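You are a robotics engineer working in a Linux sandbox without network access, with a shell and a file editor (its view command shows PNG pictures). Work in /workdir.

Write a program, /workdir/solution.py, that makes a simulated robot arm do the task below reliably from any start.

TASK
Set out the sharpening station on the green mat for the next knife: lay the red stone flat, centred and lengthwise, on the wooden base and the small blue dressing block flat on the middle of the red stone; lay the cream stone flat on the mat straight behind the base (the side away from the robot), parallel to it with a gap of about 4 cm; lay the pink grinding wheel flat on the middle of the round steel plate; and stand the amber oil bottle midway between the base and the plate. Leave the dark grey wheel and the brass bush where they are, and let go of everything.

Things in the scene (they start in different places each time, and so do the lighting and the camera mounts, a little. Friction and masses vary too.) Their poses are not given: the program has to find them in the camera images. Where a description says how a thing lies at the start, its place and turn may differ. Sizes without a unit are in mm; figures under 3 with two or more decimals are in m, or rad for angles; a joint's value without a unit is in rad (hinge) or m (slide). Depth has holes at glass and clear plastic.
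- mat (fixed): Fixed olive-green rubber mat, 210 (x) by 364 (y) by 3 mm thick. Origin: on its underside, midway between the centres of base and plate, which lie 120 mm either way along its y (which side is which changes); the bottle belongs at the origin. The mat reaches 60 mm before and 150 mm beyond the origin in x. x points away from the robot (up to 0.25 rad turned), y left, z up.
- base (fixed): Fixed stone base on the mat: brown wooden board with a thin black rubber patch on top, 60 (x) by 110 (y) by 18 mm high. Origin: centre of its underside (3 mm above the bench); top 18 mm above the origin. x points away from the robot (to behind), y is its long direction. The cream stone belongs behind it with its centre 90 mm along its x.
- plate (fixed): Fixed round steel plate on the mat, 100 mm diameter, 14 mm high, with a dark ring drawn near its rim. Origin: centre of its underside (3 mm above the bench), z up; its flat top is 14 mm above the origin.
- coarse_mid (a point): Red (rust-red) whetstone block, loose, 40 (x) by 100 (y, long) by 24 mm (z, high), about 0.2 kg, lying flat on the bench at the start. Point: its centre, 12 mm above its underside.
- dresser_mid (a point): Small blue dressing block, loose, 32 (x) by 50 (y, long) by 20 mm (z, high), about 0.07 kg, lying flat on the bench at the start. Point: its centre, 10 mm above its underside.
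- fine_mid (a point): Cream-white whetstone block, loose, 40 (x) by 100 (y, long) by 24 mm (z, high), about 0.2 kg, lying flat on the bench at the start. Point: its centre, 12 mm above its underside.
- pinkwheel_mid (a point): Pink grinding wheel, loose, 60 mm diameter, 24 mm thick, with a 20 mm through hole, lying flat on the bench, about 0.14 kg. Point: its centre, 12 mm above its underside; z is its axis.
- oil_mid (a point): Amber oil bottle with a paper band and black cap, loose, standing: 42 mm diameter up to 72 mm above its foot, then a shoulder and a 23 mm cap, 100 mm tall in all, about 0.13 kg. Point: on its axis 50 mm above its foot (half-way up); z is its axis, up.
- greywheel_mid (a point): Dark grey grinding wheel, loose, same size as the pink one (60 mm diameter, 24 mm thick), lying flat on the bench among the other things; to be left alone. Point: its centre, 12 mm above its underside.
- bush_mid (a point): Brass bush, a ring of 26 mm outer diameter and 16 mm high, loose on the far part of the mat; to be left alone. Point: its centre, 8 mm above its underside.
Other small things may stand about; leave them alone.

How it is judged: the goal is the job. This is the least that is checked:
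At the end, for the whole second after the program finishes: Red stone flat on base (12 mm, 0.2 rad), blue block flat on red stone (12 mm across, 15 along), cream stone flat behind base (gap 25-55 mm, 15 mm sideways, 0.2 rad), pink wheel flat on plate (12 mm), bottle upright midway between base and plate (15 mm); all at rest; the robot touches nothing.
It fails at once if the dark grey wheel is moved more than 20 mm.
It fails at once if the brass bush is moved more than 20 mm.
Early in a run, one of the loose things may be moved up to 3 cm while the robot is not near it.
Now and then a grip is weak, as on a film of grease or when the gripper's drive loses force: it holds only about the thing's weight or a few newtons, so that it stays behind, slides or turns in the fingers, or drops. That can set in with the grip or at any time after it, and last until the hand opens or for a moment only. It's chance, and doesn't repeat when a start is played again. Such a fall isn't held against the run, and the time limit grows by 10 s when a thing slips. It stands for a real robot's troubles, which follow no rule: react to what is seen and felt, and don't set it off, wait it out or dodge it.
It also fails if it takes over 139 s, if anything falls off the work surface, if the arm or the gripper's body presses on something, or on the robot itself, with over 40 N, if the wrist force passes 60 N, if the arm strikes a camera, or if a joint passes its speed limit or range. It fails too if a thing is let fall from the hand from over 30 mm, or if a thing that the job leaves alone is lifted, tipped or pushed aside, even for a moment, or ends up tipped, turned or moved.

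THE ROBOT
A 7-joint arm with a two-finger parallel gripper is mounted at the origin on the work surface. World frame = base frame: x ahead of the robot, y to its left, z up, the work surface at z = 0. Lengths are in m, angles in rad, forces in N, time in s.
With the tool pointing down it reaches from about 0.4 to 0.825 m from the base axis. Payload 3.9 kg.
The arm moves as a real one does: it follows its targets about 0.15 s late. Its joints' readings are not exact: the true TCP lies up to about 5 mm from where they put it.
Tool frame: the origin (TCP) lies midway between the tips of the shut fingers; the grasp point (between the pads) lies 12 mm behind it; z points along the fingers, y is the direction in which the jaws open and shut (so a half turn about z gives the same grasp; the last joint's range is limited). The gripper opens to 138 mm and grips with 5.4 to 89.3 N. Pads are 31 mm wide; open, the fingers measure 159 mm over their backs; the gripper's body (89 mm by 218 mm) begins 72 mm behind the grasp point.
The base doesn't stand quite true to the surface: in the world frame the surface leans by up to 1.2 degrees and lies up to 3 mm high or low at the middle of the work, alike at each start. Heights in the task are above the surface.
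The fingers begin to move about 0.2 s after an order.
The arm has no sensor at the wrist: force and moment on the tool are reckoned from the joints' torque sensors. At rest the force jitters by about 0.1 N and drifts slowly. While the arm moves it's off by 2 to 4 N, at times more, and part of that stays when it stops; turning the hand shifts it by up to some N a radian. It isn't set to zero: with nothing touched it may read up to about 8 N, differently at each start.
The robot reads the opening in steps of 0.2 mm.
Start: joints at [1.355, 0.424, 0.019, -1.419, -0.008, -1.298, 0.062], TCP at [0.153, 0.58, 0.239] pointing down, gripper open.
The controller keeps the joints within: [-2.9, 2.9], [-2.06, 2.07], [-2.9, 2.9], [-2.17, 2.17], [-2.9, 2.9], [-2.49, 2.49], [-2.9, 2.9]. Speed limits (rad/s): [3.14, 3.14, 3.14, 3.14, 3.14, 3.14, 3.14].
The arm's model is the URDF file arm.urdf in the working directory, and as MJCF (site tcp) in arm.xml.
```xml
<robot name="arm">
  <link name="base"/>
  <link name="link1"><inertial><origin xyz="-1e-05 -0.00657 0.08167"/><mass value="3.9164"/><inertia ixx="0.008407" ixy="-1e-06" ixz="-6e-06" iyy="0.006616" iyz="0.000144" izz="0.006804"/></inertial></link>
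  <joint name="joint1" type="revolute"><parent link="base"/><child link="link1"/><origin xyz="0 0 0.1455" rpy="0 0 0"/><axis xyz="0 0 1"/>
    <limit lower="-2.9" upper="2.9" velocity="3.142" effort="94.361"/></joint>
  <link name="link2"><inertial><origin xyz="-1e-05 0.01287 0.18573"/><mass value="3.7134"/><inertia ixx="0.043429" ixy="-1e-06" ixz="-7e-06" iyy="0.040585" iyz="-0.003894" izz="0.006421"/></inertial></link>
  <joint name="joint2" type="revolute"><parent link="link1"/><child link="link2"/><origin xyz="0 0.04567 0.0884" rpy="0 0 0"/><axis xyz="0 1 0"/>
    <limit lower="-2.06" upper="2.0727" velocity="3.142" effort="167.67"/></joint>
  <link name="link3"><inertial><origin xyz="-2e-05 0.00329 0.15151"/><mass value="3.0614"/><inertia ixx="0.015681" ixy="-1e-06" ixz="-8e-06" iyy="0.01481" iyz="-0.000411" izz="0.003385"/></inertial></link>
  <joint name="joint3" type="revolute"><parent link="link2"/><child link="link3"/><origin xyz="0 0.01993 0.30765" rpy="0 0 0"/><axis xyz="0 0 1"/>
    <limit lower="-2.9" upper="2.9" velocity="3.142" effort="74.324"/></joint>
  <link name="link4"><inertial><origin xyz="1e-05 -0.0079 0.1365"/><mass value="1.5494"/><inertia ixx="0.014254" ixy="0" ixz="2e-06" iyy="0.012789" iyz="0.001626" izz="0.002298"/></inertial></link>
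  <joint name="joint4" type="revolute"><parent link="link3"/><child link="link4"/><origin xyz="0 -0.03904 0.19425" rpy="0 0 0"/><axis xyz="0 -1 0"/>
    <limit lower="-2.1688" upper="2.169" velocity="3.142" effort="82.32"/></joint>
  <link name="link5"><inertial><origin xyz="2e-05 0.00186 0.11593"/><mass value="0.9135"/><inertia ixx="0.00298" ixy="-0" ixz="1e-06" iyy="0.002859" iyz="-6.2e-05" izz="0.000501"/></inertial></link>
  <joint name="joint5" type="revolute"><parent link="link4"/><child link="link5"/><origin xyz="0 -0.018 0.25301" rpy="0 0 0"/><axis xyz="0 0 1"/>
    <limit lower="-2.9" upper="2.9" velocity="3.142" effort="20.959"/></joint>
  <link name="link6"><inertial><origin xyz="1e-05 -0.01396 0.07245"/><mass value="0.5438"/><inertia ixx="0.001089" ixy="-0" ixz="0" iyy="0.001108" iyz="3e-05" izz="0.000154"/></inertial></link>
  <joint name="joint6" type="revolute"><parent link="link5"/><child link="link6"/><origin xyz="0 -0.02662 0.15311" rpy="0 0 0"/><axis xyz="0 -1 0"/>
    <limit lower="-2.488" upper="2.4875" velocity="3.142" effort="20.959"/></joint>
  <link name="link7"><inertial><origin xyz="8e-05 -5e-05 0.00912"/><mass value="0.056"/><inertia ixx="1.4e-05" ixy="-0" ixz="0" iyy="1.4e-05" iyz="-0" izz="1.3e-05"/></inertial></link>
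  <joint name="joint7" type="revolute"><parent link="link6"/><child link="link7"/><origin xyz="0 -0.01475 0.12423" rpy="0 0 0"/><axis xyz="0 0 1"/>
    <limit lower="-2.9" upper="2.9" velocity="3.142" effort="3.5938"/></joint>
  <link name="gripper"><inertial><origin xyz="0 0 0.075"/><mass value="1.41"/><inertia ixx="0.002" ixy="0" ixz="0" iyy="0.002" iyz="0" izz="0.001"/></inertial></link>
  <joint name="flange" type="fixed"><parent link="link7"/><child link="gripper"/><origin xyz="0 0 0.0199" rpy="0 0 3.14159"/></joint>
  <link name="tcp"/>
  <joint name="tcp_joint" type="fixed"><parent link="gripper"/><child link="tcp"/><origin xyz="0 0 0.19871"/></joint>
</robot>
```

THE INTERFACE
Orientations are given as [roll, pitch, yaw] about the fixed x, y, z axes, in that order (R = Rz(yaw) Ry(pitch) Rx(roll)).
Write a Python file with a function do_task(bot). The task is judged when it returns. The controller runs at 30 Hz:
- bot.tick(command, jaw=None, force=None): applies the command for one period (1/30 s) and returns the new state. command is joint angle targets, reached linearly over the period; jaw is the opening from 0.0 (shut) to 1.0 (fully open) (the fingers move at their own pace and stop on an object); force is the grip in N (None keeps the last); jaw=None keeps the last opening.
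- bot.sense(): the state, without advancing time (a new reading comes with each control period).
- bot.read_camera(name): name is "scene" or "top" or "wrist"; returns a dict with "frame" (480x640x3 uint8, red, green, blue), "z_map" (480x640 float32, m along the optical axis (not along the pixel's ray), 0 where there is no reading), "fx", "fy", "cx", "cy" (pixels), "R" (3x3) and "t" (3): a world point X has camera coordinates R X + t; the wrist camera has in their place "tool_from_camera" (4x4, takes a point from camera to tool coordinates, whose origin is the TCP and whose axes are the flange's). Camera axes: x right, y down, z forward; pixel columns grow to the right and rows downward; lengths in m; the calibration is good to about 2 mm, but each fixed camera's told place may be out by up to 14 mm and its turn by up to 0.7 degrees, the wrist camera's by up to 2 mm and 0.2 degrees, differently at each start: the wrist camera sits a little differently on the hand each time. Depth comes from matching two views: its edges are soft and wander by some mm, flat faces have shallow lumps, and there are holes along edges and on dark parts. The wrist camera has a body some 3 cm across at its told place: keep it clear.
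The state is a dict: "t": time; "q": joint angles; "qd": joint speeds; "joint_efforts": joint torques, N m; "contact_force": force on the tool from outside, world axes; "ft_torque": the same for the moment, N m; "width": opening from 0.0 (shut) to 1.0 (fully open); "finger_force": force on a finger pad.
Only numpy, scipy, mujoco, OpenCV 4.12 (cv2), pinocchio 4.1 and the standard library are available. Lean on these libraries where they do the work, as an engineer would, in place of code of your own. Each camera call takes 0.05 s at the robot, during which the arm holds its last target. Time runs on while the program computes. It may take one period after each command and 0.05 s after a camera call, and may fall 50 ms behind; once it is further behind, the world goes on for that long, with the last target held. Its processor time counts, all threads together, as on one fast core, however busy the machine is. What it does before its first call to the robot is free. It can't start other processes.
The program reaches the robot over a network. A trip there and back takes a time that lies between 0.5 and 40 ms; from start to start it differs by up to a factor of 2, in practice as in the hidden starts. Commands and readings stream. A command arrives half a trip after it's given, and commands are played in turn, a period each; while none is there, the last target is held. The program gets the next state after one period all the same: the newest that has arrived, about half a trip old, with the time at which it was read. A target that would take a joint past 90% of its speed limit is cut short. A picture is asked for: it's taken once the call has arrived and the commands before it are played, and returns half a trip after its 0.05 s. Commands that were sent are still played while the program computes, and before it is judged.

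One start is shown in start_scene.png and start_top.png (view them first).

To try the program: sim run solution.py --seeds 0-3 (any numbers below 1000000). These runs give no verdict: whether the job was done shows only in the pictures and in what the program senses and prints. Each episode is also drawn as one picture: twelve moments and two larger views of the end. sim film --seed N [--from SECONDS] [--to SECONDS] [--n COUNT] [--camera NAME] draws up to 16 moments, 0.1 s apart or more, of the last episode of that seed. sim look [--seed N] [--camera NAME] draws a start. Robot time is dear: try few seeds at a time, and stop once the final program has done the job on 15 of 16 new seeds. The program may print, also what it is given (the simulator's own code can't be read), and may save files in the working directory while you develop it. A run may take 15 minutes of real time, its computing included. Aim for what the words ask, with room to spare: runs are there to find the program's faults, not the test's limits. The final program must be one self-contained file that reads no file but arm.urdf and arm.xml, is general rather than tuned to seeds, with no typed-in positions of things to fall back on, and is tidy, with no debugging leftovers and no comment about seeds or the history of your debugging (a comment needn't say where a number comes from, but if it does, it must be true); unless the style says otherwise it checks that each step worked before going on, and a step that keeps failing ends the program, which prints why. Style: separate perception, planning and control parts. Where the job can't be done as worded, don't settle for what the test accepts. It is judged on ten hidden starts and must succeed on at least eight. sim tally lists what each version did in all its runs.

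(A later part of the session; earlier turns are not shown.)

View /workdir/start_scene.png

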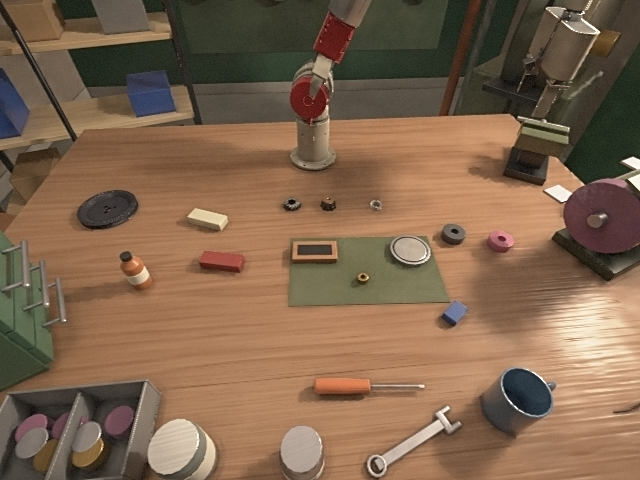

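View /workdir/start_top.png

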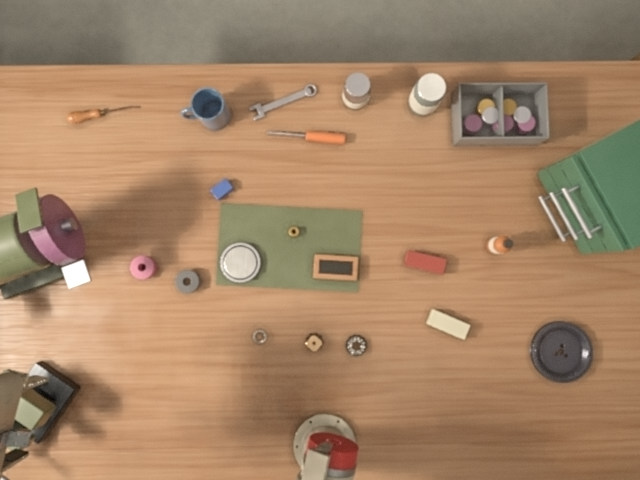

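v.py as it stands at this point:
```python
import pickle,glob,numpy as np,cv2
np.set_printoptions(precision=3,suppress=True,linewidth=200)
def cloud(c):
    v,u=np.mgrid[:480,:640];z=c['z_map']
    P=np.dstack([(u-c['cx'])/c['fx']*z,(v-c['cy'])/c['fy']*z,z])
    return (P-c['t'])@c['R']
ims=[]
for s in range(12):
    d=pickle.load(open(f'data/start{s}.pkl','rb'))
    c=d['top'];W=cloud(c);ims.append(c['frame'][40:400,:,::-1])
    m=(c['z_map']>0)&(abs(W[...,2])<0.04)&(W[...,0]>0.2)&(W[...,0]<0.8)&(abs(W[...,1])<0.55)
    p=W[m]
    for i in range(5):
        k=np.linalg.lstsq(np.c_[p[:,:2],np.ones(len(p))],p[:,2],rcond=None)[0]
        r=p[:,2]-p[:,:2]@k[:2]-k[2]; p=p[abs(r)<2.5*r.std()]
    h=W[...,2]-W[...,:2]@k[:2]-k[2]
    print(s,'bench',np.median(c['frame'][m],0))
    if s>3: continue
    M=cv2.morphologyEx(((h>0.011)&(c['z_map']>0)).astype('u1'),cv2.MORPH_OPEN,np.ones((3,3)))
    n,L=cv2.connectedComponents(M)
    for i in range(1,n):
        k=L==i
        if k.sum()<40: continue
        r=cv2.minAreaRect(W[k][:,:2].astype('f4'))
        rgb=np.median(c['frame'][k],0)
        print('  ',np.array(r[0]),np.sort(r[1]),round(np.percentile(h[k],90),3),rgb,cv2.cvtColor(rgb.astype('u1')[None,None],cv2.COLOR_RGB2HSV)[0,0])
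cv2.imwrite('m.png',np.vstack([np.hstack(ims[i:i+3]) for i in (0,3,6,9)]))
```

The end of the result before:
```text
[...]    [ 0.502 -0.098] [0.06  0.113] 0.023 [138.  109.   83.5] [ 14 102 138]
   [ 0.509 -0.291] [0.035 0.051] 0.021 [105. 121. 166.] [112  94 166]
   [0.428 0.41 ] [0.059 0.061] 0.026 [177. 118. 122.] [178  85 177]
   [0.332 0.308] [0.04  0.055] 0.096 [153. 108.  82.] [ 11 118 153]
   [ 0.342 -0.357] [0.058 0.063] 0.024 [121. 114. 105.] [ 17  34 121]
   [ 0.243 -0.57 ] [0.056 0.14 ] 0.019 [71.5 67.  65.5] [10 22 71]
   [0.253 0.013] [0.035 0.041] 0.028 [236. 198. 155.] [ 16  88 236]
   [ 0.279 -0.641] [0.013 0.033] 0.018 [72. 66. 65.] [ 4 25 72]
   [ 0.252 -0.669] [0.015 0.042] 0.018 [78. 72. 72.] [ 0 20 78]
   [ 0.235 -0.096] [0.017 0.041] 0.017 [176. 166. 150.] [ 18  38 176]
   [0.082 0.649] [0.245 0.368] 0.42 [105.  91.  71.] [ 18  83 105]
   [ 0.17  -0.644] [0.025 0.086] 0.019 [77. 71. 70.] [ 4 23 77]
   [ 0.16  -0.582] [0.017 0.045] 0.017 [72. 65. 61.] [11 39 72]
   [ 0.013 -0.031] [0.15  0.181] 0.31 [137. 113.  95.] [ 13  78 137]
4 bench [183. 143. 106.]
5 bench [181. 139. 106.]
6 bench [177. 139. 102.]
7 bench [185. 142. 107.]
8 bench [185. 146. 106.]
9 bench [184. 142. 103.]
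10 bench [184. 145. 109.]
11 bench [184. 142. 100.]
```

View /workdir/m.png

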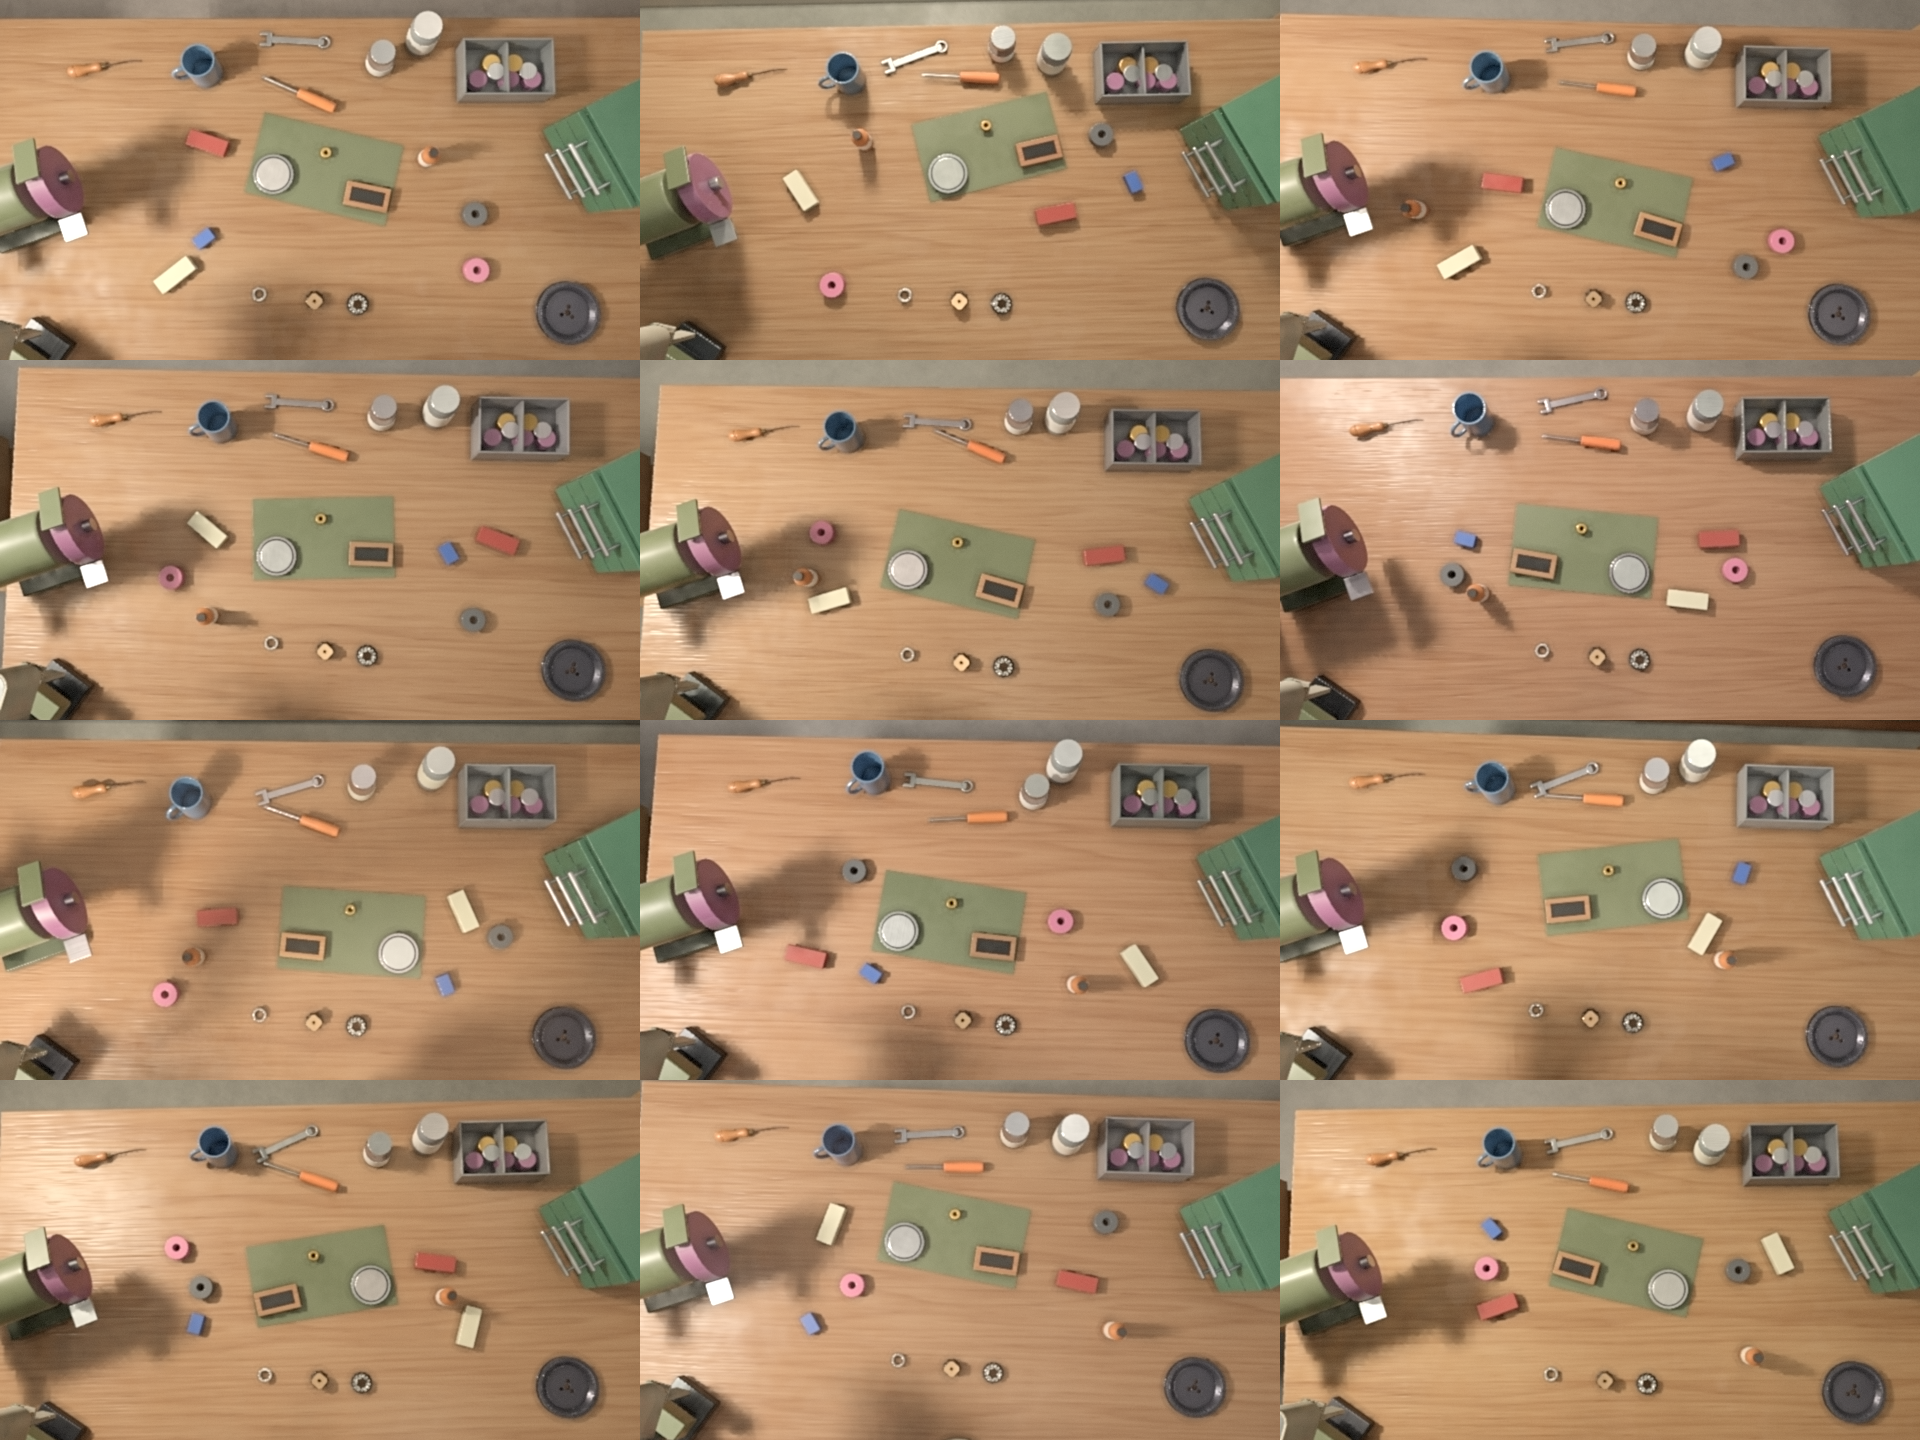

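```bash
cd /workdir; cat > probe.py <<'E'
import numpy as np, pickle, time, cv2, pinocchio as pin
np.set_printoptions(precision=4,suppress=True,linewidth=200)
M=pin.buildModelFromUrdf('arm.urdf');D=M.createData();F=M.getFrameId('tcp')
def fk(q):
    pin.framesForwardKinematics(M,D,q);return D.oMf[F].copy()
def ik(T,q):
    q=q.copy()
    for i in range(60):
        c=fk(q);e=np.r_[T.translation-c.translation,pin.log3(T.rotation@c.rotation.T)]
        J=pin.computeFrameJacobian(M,D,q,F,pin.LOCAL_WORLD_ALIGNED)
        J=np.vstack([J,[0,0,1,0,0,0,0]]);e=np.r_[e,-q[2]]
        if abs(e).max()<1e-5:break
        d=np.linalg.solve(J.T@J+1e-5*np.eye(7),J.T@e);q+=d*min(1,0.4/abs(d).max())
    return q
def down(p,yaw):
    c,s=np.cos(yaw),np.sin(yaw)
    return pin.SE3(np.array([[c,s,0],[s,-c,0],[0,0,-1.]]),np.array(p,float))
def do_task(bot):
    c=bot.read_camera('top');out={'top':c,'views':[]};log=[]
    v,u=np.mgrid[:480,:640];z=c['z_map']
    W=(np.dstack([(u-c['cx'])/c['fx']*z,(v-c['cy'])/c['fy']*z,z])-c['t'])@c['R']
    m=(z>0)&(abs(W[...,2])<0.04)&(W[...,0]>0.2)&(W[...,0]<0.8)&(abs(W[...,1])<0.55);p=W[m][::10]
    for i in range(5):
        k=np.linalg.lstsq(np.c_[p[:,:2],np.ones(len(p))],p[:,2],rcond=None)[0]
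        r=p[:,2]-p[:,:2]@k[:2]-k[2]; p=p[abs(r)<2.5*r.std()]
    h=W[...,2]-W[...,:2]@k[:2]-k[2]
    n,L=cv2.connectedComponents(cv2.morphologyEx(((h>0.011)&(z>0)).astype('u1'),cv2.MORPH_OPEN,np.ones((3,3))))
    T=[]
    for i in range(1,n):
        k=L==i
        if k.sum()<150: continue
        (x,y),(a,b),ang=cv2.minAreaRect(W[k][:,:2].astype('f4'))
        yaw=np.radians(ang)+(np.pi/2 if b>a else 0)
        if 0.28<x<0.72 and abs(y)<0.5 and max(a,b)<0.13:
            az=np.arctan2(y,x);T.append((az,x,y,az+(yaw-az+np.pi/2)%np.pi-np.pi/2))
    q=np.array(bot.sense()['q']);print(fk(q))
    def tick(q,**k):
        s=bot.tick(q,**k);log.append((q.copy(),s));return s
    for az,x,y,yaw in sorted(T)[::-1]:
        g=ik(down([x,y,0.15],yaw),q);n=int(30*max(1.0,abs(g-q).max()*1.3))
        for i in range(1,n+1):
            s=i/n;tick(q+(g-q)*(10*s**3-15*s**4+6*s**5))
        q=g
        for i in range(12): s=tick(q)
        w=bot.read_camera('wrist');out['views'].append((w,s,(x,y,yaw)))
        print(round(s['t'],2),x,y,'err',fk(np.array(s['q'])).translation-fk(q).translation,s['contact_force'])
    for j in (0.4,0.0,1.0):
        print([round(tick(q,jaw=j,force=30)['width'],2) for i in range(45)],bot.sense()['finger_force'])
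        out['jaw%.1f'%j]=bot.read_camera('wrist')
    out['log']=log
    n=f'data/probe{time.time_ns()}.pkl';pickle.dump(out,open(n,'wb'));print(n)
E
time sim run probe.py --seeds 4-5 | tee cap.log;  python - <<'E'
import re,os
t=open('cap.log').read()
for s,f in re.findall(r'seed (\d+):.*?(data/probe\d+\.pkl)',t,re.S): os.rename(f,f'data/probe{s}.pkl')
E
cat > v.py <<'E'
import pickle,glob,numpy as np,cv2
from probe import *
rows=[]
for s in (4,5):
    d=pickle.load(open(f'data/probe{s}.pkl','rb'));ims=[]
    for c,st,_ in d['views']:
        T=fk(np.array(st['q'])).homogeneous@c['tool_from_camera']
        v,u=np.mgrid[:480,:640];z=c['z_map']
        W=np.dstack([(u-c['cx'])/c['fx']*z,(v-c['cy'])/c['fy']*z,z])@T[:3,:3].T+T[:3,3]
        p=W[(z>0)&(abs(W[...,2])<0.02)][::10]
        for i in range(6):
            k=np.linalg.lstsq(np.c_[p[:,:2],np.ones(len(p))],p[:,2],rcond=None)[0]
            r=p[:,2]-p[:,:2]@k[:2]-k[2]; p=p[abs(r)<2.5*r.std()]
        print(np.array(_),k,r.std(),k@[_[0],_[1],1])
        h=W[...,2]-W[...,:2]@k[:2]-k[2]
        im=cv2.applyColorMap(np.clip((h+0.005)/0.04*255,0,255).astype('u1'),cv2.COLORMAP_TURBO);im[z==0]=0
        ims.append(np.vstack([c['frame'][100:380,200:440,::-1],im[100:380,200:440]]))
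    while len(ims)<8: ims.append(ims[0]*0)
    rows.append(np.hstack(ims[:8]))
cv2.imwrite('m.png',np.vstack(rows))
E
python v.py
```

View /workdir/m.png

```text
seed 4: ran (22.92 s)
  peaks (forces smoothed over 0.04 s; joint_speed as a share of its limit): {'wrist_N': 5.68, 'joint_speed': 0.47}
  printed:
      R =
       0.258128    0.966088 -0.00662867
       0.966088   -0.258162 -0.00502876
     -0.0065695 -0.00510582   -0.999965
      p = 0.151937 0.581949 0.232269
    
    1.57 0.45733898878097534 0.4327487349510193 err [-0.0058  0.0079  0.0003] [-3.3389 -1.1632 -0.5126]
    3.04 0.39866095781326294 0.37101835012435913 err [-0.0001 -0.0001 -0.0003] [-2.9165 -0.1796 -1.1048]
    5.99 0.5721538066864014 0.3931199908256531 err [-0.0001  0.0002 -0.    ] [-3.5649  2.9699 -1.1673]
    8.81 0.479757696390152 0.1684848666191101 err [0.0003 0.0001 0.0001] [-1.7954  0.7674 -2.1057]
    10.28 0.42851176857948303 -0.06308022141456604 err [0.002  0.0049 0.0001] [-4.143  -0.2226 -1.5443]
    13.82 0.5204904079437256 -0.33017387986183167 err [-0.0001  0.0002 -0.0001] [-0.5708  4.0462 -0.5762]
    15.31 0.3954111933708191 -0.33316585421562195 err [-0.    -0.001 -0.   ] [ 0.8026  0.5741 -1.8857]
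    16.79 0.45034274458885193 -0.46090537309646606 err [0.0036 0.0042 0.0003] [ 0.4301  1.9931 -1.0007]
    [1.0, 1.0, 1.0, 1.0, 1.0, 1.0, 1.0, 0.97, 0.92, 0.86, 0.8, 0.74, 0.67, 0.61, 0.54, 0.48, 0.44, 0.42, 0.41, 0.41, 0.4, 0.4, 0.4, 0.4, 0.4, 0.4, 0.4, 0.4, 0.4, 0.4, 0.4, 0.4, 0.4, 0.4, 0.4, 0.4, 0.4, 0.4, 0.4, 0.4, 0.4, 0.4, 0.4, 0.4, 0.4] 0.0
    [0.4, 0.4, 0.4, 0.4, 0.4, 0.4, 0.4, 0.37, 0.32, 0.26, 0.2, 0.14, 0.08, 0.04, 0.02, 0.01, 0.0, 0.0, 0.0, 0.0, 0.0, 0.0, 0.0, 0.0, 0.0, 0.0, 0.0, 0.0, 0.0, 0.0, 0.0, 0.0, 0.0, 0.0, 0.0, 0.0, 0.0, 0.0, 0.0, 0.0, 0.0, 0.0, 0.0, 0.0, 0.0] 0.0
    [0.0, 0.0, 0.0, 0.0, 0.0, 0.0, 0.01, 0.04, 0.08, 0.14, 0.2, 0.27, 0.33, 0.4, 0.46, 0.53, 0.59, 0.66, 0.72, 0.79, 0.86, 0.92, 0.96, 0.98, 0.99, 1.0, 1.0, 1.0, 1.0, 1.0, 1.0, 1.0, 1.0, 1.0, 1.0, 1.0, 1.0, 1.0, 1.0, 1.0, 1.0, 1.0, 1.0, 1.0, 1.0] 0.0
    data/probe1799213199437963749.pkl
seed 5: ran (20.6 s)
  peaks (forces smoothed over 0.04 s; joint_speed as a share of its limit): {'wrist_N': 6.96, 'joint_speed': 0.47}
  printed:
      R =
       0.258124    0.966089 -0.00663015
       0.966089   -0.258159 -0.00503224
    -0.00657322 -0.00510637   -0.999965
      p = 0.151936 0.581951 0.232266
    
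    1.47 0.4656047821044922 0.3822510540485382 err [-0.0038  0.0079  0.0005] [ 3.3071 -6.4606 -0.9704]
    4.62 0.4121456444263458 0.31912046670913696 err [-0.0003  0.0004 -0.0001] [ 0.0787 -5.6251 -0.731 ]
    6.1 0.5531669855117798 0.35052040219306946 err [ 0.0001 -0.0018  0.0006] [ 1.5693 -4.9805 -0.6161]
    7.58 0.4878855049610138 0.18028825521469116 err [-0.0007  0.0082 -0.0003] [ 0.5668 -5.0223 -1.7857]
    9.3 0.45818352699279785 -0.057989105582237244 err [0.0017 0.005  0.0003] [ 2.6564 -5.4762  1.3198]
    11.48 0.3892037272453308 -0.20391157269477844 err [-0.0002 -0.0001 -0.0001] [ 3.2884 -6.1459 -1.3695]
    12.97 0.5407820343971252 -0.28922557830810547 err [-0.0005  0.0002  0.0003] [ 1.0626 -6.5573 -0.2133]
    14.45 0.4624653458595276 -0.327380895614624 err [ 0.001 -0.001  0.   ] [ 2.3127 -6.4894 -0.6861]
    [1.0, 1.0, 1.0, 1.0, 1.0, 1.0, 1.0, 0.98, 0.93, 0.88, 0.82, 0.75, 0.69, 0.62, 0.56, 0.49, 0.45, 0.42, 0.41, 0.41, 0.4, 0.4, 0.4, 0.4, 0.4, 0.4, 0.4, 0.4, 0.4, 0.4, 0.4, 0.4, 0.4, 0.4, 0.4, 0.4, 0.4, 0.4, 0.4, 0.4, 0.4, 0.4, 0.4, 0.4, 0.4] 0.0
    [0.4, 0.4, 0.4, 0.4, 0.4, 0.4, 0.4, 0.38, 0.33, 0.28, 0.22, 0.15, 0.09, 0.04, 0.02, 0.01, 0.01, 0.0, 0.0, 0.0, 0.0, 0.0, 0.0, 0.0, 0.0, 0.0, 0.0, 0.0, 0.0, 0.0, 0.0, 0.0, 0.0, 0.0, 0.0, 0.0, 0.0, 0.0, 0.0, 0.0, 0.0, 0.0, 0.0, 0.0, 0.0] 0.0
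    [0.0, 0.0, 0.0, 0.0, 0.0, 0.0, 0.0, 0.03, 0.07, 0.12, 0.19, 0.25, 0.31, 0.38, 0.45, 0.51, 0.58, 0.64, 0.71, 0.77, 0.84, 0.91, 0.95, 0.98, 0.99, 0.99, 1.0, 1.0, 1.0, 1.0, 1.0, 1.0, 1.0, 1.0, 1.0, 1.0, 1.0, 1.0, 1.0, 1.0, 1.0, 1.0, 1.0, 1.0, 1.0] 0.0
    data/probe1799213196630723676.pkl
seed 4 drawn, picture: /workdir/pics/film_15_4.png
seed 5 drawn, picture: /workdir/pics/film_15_5.png
2 run
[0.4573 0.4327 1.5963] [ 0.012  -0.013  -0.0066] 0.0007125385615421857 -0.006794671815459536
[0.3987 0.371  1.8679] [ 0.0115 -0.0124 -0.0073] 0.0007170072075035996 -0.007317829723910044
[ 0.5722  0.3931 -0.199 ] [ 0.0082 -0.0107 -0.0054] 0.0007733932172054584 -0.004904132105435852
[0.4798 0.1685 1.3531] [ 0.0103 -0.0157 -0.0058] 0.0010862388532918617 -0.0035621356889024417
[ 0.4285 -0.0631  1.327 ] [ 0.0128 -0.0049 -0.0081] 0.0014420550500769706 -0.002322193956208811
[ 0.5205 -0.3302 -1.4873] [ 0.0117 -0.0031 -0.0064] 0.000712392615396757 0.0007485599710005736
[ 0.3954 -0.3332 -1.5615] [ 0.0122 -0.0019 -0.0065] 0.0007067182743754608 -0.0010078226662856397
[ 0.4503 -0.4609 -2.1453] [ 0.0142 -0.0026 -0.0068] 0.0007090802318540939 0.0008439461128835349
[0.4656 0.3823 0.0936] [ 0.0099 -0.0145 -0.0039] 0.0009433106228831691 -0.004848628437248995
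[0.4121 0.3191 2.1483] [ 0.012  -0.01   -0.0073] 0.0007148666414667391 -0.005533139856347869
[0.5532 0.3505 1.3112] [ 0.0119 -0.0115 -0.0062] 0.0007104271679533548 -0.003675389446823195
[0.4879 0.1803 1.4179] [ 0.011  -0.0156 -0.0049] 0.0010925360639353553 -0.0024099096208094247
[ 0.4582 -0.058  -0.0119] [ 0.0139 -0.0027 -0.0069] 0.0013238603887386845 -0.00041129308065955637
[ 0.3892 -0.2039 -1.6954] [ 0.0113 -0.0031 -0.0061] 0.0007080215144417079 -0.0011099333517777775
[ 0.5408 -0.2892 -1.5437] [ 0.0108 -0.0045 -0.0053] 0.0007085923049725682 0.0018362482186912686
[ 0.4625 -0.3274 -1.587 ] [ 0.011  -0.0035 -0.0052] 0.000702879837423377 0.0009757761212200247

real	0m28.992s
user	0m0.034s
sys	0m0.004s
```

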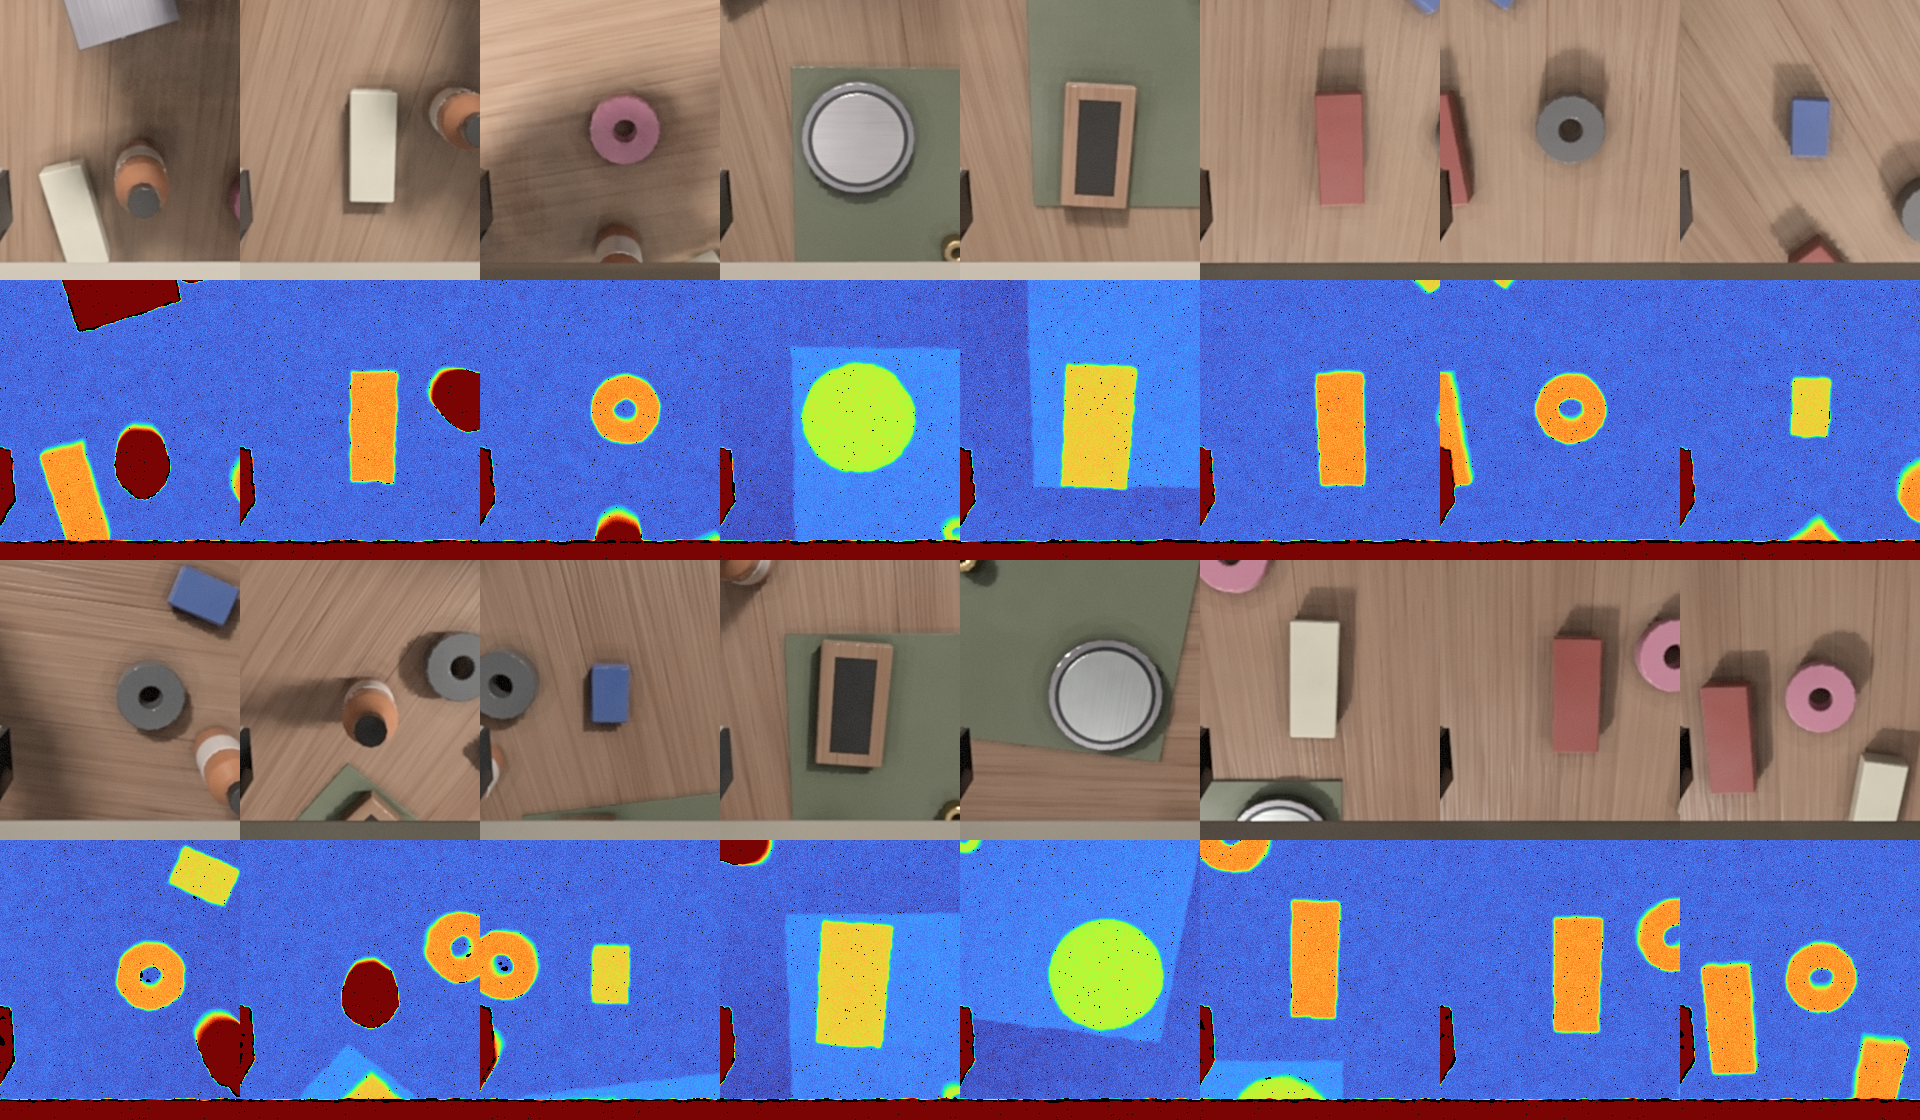

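```bash
cd /workdir; cat > plot.py <<'E'
import numpy as np,cv2
def plot(panels,fn='m.png',W=1800,H=260):
    out=[];cols=[(0,0,255),(0,160,0),(255,0,0),(0,160,200),(200,0,200),(200,160,0),(0,0,0)]
    for name,t,Y in panels:
        Y=np.array(Y).reshape(len(t),-1);t=np.array(t);im=np.full((H,W,3),255,'u1');lo,hi=Y.min(),Y.max()+1e-9
        X=(t-t[0])/(t[-1]-t[0])*(W-1)
        for s in range(int(t[0])+1,int(t[-1])+1):
            x=int((s-t[0])/(t[-1]-t[0])*(W-1));cv2.line(im,(x,0),(x,H),(225,)*3);cv2.putText(im,str(s),(x,H-4),0,.35,(0,0,0))
        y0=int(H-10-(0-lo)/(hi-lo)*(H-20));cv2.line(im,(0,y0),(W,y0),(200,)*3)
        for j in range(Y.shape[1]): cv2.polylines(im,[np.c_[X,H-10-(Y[:,j]-lo)/(hi-lo)*(H-20)].astype('i4')],False,cols[j%7],1,cv2.LINE_AA)
        cv2.putText(im,f'{name} [{lo:.4g},{hi:.4g}]',(5,15),0,.5,(0,0,0));im[-1]=0;out.append(im)
    cv2.imwrite(fn,np.vstack(out))
E
python - <<'E'
import pickle
from probe import *
from plot import plot
L=pickle.load(open('data/probe4.pkl','rb'))['log'][:520]
t=np.array([s['t'] for q,s in L]);Q=np.array([q for q,s in L]);A=np.array([s['q'] for q,s in L])
Qd=np.array([np.interp(t-0.17,t,Q[:,j]) for j in range(7)]).T
plot([('q',t,Q),('err lagged',t,A-Qd),('tcp err lagged',t,[fk(a).translation-fk(b).translation for a,b in zip(A,Qd)]),('F',t,[s['contact_force'] for q,s in L]),('qd',t,[np.clip(s['qd'],-.1,.1) for q,s in L])])
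for lag in np.arange(0.1,0.35,0.02):
    Qd=np.array([np.interp(t-lag,t,Q[:,j]) for j in range(7)]).T;print(round(lag,2),(A-Qd).std(0))
E
```

View /workdir/m.png

```text
0.1 [0.014  0.0131 0.0031 0.0193 0.001  0.0077 0.046 ]
0.12 [0.0104 0.0104 0.0031 0.015  0.001  0.0061 0.0324]
0.14 [0.0068 0.0077 0.003  0.0109 0.001  0.0046 0.0188]
0.16 [0.0037 0.0052 0.003  0.007  0.001  0.0036 0.0061]
0.18 [0.0031 0.0032 0.0029 0.0044 0.001  0.0032 0.01  ]
0.2 [0.0059 0.0031 0.0029 0.0053 0.001  0.0039 0.0233]
0.22 [0.0094 0.0049 0.0029 0.0087 0.001  0.0051 0.0369]
0.24 [0.0131 0.0074 0.0029 0.0127 0.001  0.0066 0.0505]
0.26 [0.0167 0.0101 0.0028 0.0169 0.0009 0.0082 0.0642]
0.28 [0.0204 0.0128 0.0029 0.0211 0.0009 0.0099 0.0779]
0.3 [0.0241 0.0155 0.0029 0.0254 0.0009 0.0116 0.0916]
0.32 [0.0278 0.0182 0.0029 0.0297 0.0009 0.0133 0.1052]
0.34 [0.0314 0.021  0.0029 0.0339 0.0009 0.015  0.1188]
```

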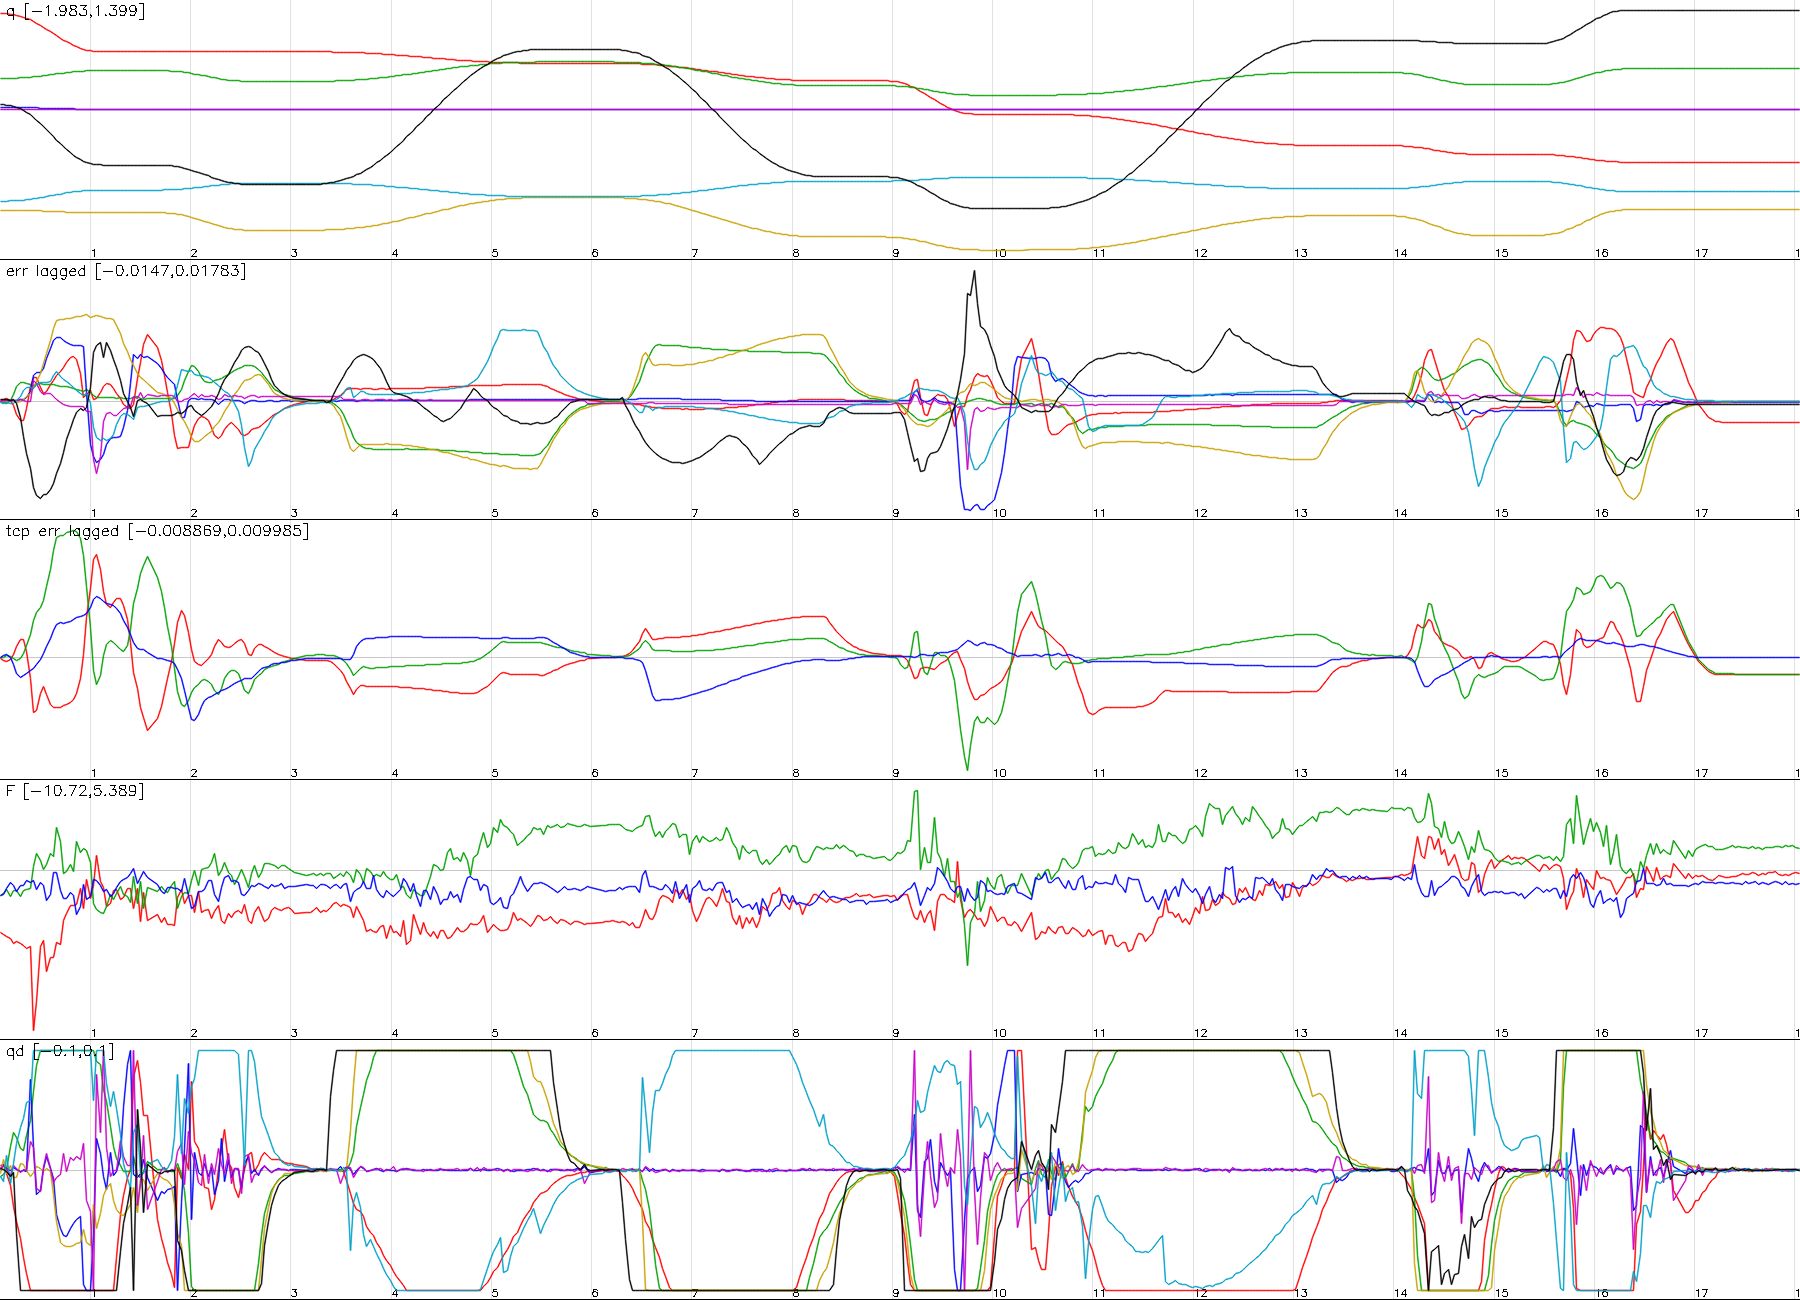

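```bash
cd /workdir; cat > v.py <<'E'
import pickle,glob,numpy as np,cv2
from probe import *
def cam(c):
    v,u=np.mgrid[:480,:640];z=c['z_map']
    return np.dstack([(u-c['cx'])/c['fx']*z,(v-c['cy'])/c['fy']*z,z])
im=np.full((900,1800,3),255,'u1')
def go(c,W,mark,wr=False):
    z=c['z_map'];m=(z>0)&(abs(W[...,2])<0.04)&(W[...,0]>0.2)&(W[...,0]<0.8)&(abs(W[...,1])<0.55);p=W[m][::10]
    for i in range(5):
        k=np.linalg.lstsq(np.c_[p[:,:2],np.ones(len(p))],p[:,2],rcond=None)[0]
        r=p[:,2]-p[:,:2]@k[:2]-k[2]; p=p[abs(r)<2.5*r.std()]
    h=W[...,2]-W[...,:2]@k[:2]-k[2]
    f=cv2.blur(c['frame'],(3,3)).astype(float)+1;ch=np.log(f[...,[0,2]]/f[...,1:2])
    ref=np.median(ch[m&(abs(h)<0.005)&(ch[...,0]>0.08)],0)
    ok=(z>0)&(W[...,0]>0.29)&(W[...,0]<0.72)&(abs(W[...,1])<0.5)&(h<0.11)
    k=cv2.erode(((h>0.012)).astype('u1'),np.ones((3,3)))>0
    for K,st in((ok&k,20 if wr else 2),(ok&(h<0.005),800)):
      for C,col in zip(ch[K][::st],f[K][::st]):
        for off,cc in((0,C-[0.24,-0.3]),(900,C-ref)):
            cv2.circle(im,(int(off+450+cc[0]*500),int(600-cc[1]*500)),1,tuple(col[::-1]),-1)
    return h,ref
for s in range(12):
    d=pickle.load(open(f'data/start{s}.pkl','rb'))
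    print([go(d[n],(cam(d[n])-d[n]['t'])@d[n]['R'],0)[1] for n in('top','scene')])
im2=np.full((500,1800,3),255,'u1')
for s in (4,5):
    d=pickle.load(open(f'data/probe{s}.pkl','rb'))
    for c,st,_ in d['views']:
        T=fk(np.array(st['q'])).homogeneous@c['tool_from_camera'];W=cam(c)@T[:3,:3].T+T[:3,3]
        h,ref=go(c,W,0,True);print(ref)
        k=(c['z_map']>0)&(h>0.095)&(h<0.105)&(np.hypot(W[...,0]-_[0],W[...,1]-_[1])<0.04)
        if k.sum()>50:
            cen=W[k].mean(0);r=np.hypot(W[...,0]-cen[0],W[...,1]-cen[1]);k=(r<0.035)&(c['z_map']>0)
            for a,b,col in zip(r[k],h[k],c['frame'][k]): cv2.circle(im2,(int((s-4)*200+20+a*4000),int(480-b*4000)),1,tuple(int(x) for x in col[::-1]),-1)
for j,n in enumerate(('jaw1.0','jaw0.4')):
    c=d[n];T=c['tool_from_camera'];P=cam(c)@T[:3,:3].T+T[:3,3];k=(c['z_map']>0)&(P[...,2]<0.02)
    for p,col in zip(P[k][::3],c['frame'][k][::3]):
        cv2.circle(im2,(int(750+j*600+p[1]*2000),int(230+p[2]*2000)),0,tuple(int(x) for x in col[::-1]),-1)
        cv2.circle(im2,(int(750+j*600+p[0]*2000),int(480+p[2]*2000)),0,tuple(int(x) for x in col[::-1]),-1)
for off in (0,900):
    for g in np.arange(-.8,.81,.2):
        cv2.putText(im,'%.1f'%g,(int(off+450+g*500),890),0,.4,(0,0,0));cv2.putText(im,'%.1f'%g,(off,int(600-g*500)),0,.4,(0,0,0))
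cv2.imwrite('m.png',np.vstack([im,im2]))
E
python v.py
```

View /workdir/m.png

```text
[array([ 0.2555, -0.3195]), array([ 0.277 , -0.3154])]
[array([ 0.2601, -0.3285]), array([ 0.3011, -0.3444])]
[array([ 0.2758, -0.3231]), array([ 0.3035, -0.3429])]
[array([ 0.2505, -0.3008]), array([ 0.2988, -0.3314])]
[array([ 0.249 , -0.3023]), array([ 0.2877, -0.326 ])]
[array([ 0.2789, -0.2693]), array([ 0.3185, -0.304 ])]
[array([ 0.2697, -0.3126]), array([ 0.2973, -0.3196])]
[array([ 0.2719, -0.2854]), array([ 0.3108, -0.2969])]
[array([ 0.2613, -0.3202]), array([ 0.2896, -0.3254])]
[array([ 0.2603, -0.3218]), array([ 0.307 , -0.3333])]
[array([ 0.252 , -0.2807]), array([ 0.3023, -0.2973])]
[array([ 0.2578, -0.3604]), array([ 0.3149, -0.3579])]
[ 0.2031 -0.1847]
[ 0.2026 -0.1823]
[ 0.1913 -0.174 ]
[ 0.2057 -0.187 ]
[ 0.2    -0.1823]
[ 0.1929 -0.1727]
[ 0.1936 -0.1733]
[ 0.1892 -0.1664]
[ 0.2215 -0.179 ]
[ 0.2191 -0.1744]
[ 0.2268 -0.1823]
[ 0.2231 -0.1789]
[ 0.2284 -0.1857]
[ 0.2183 -0.1728]
[ 0.2175 -0.1744]
[ 0.2181 -0.1744]
```

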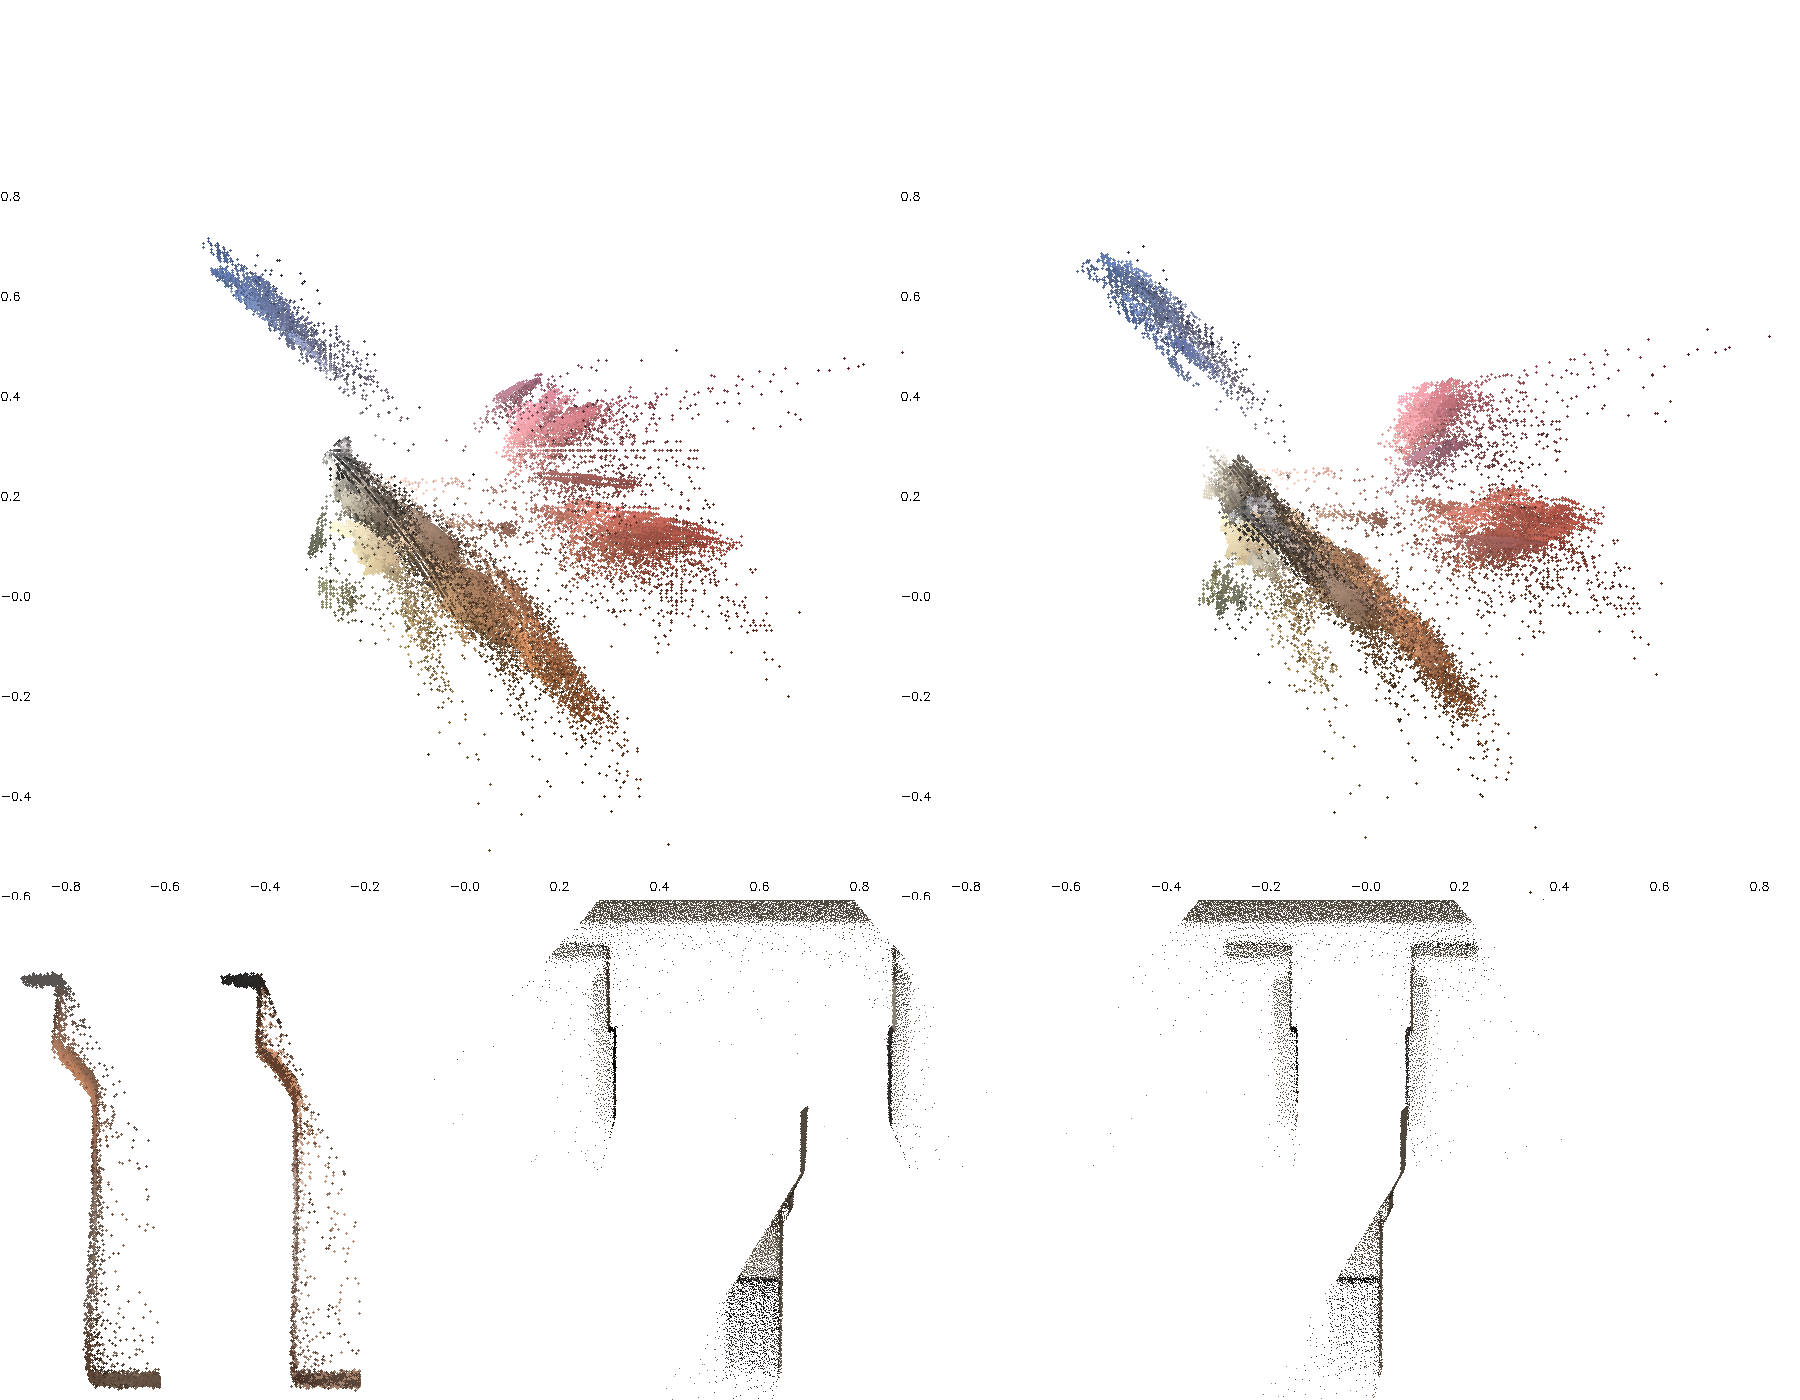

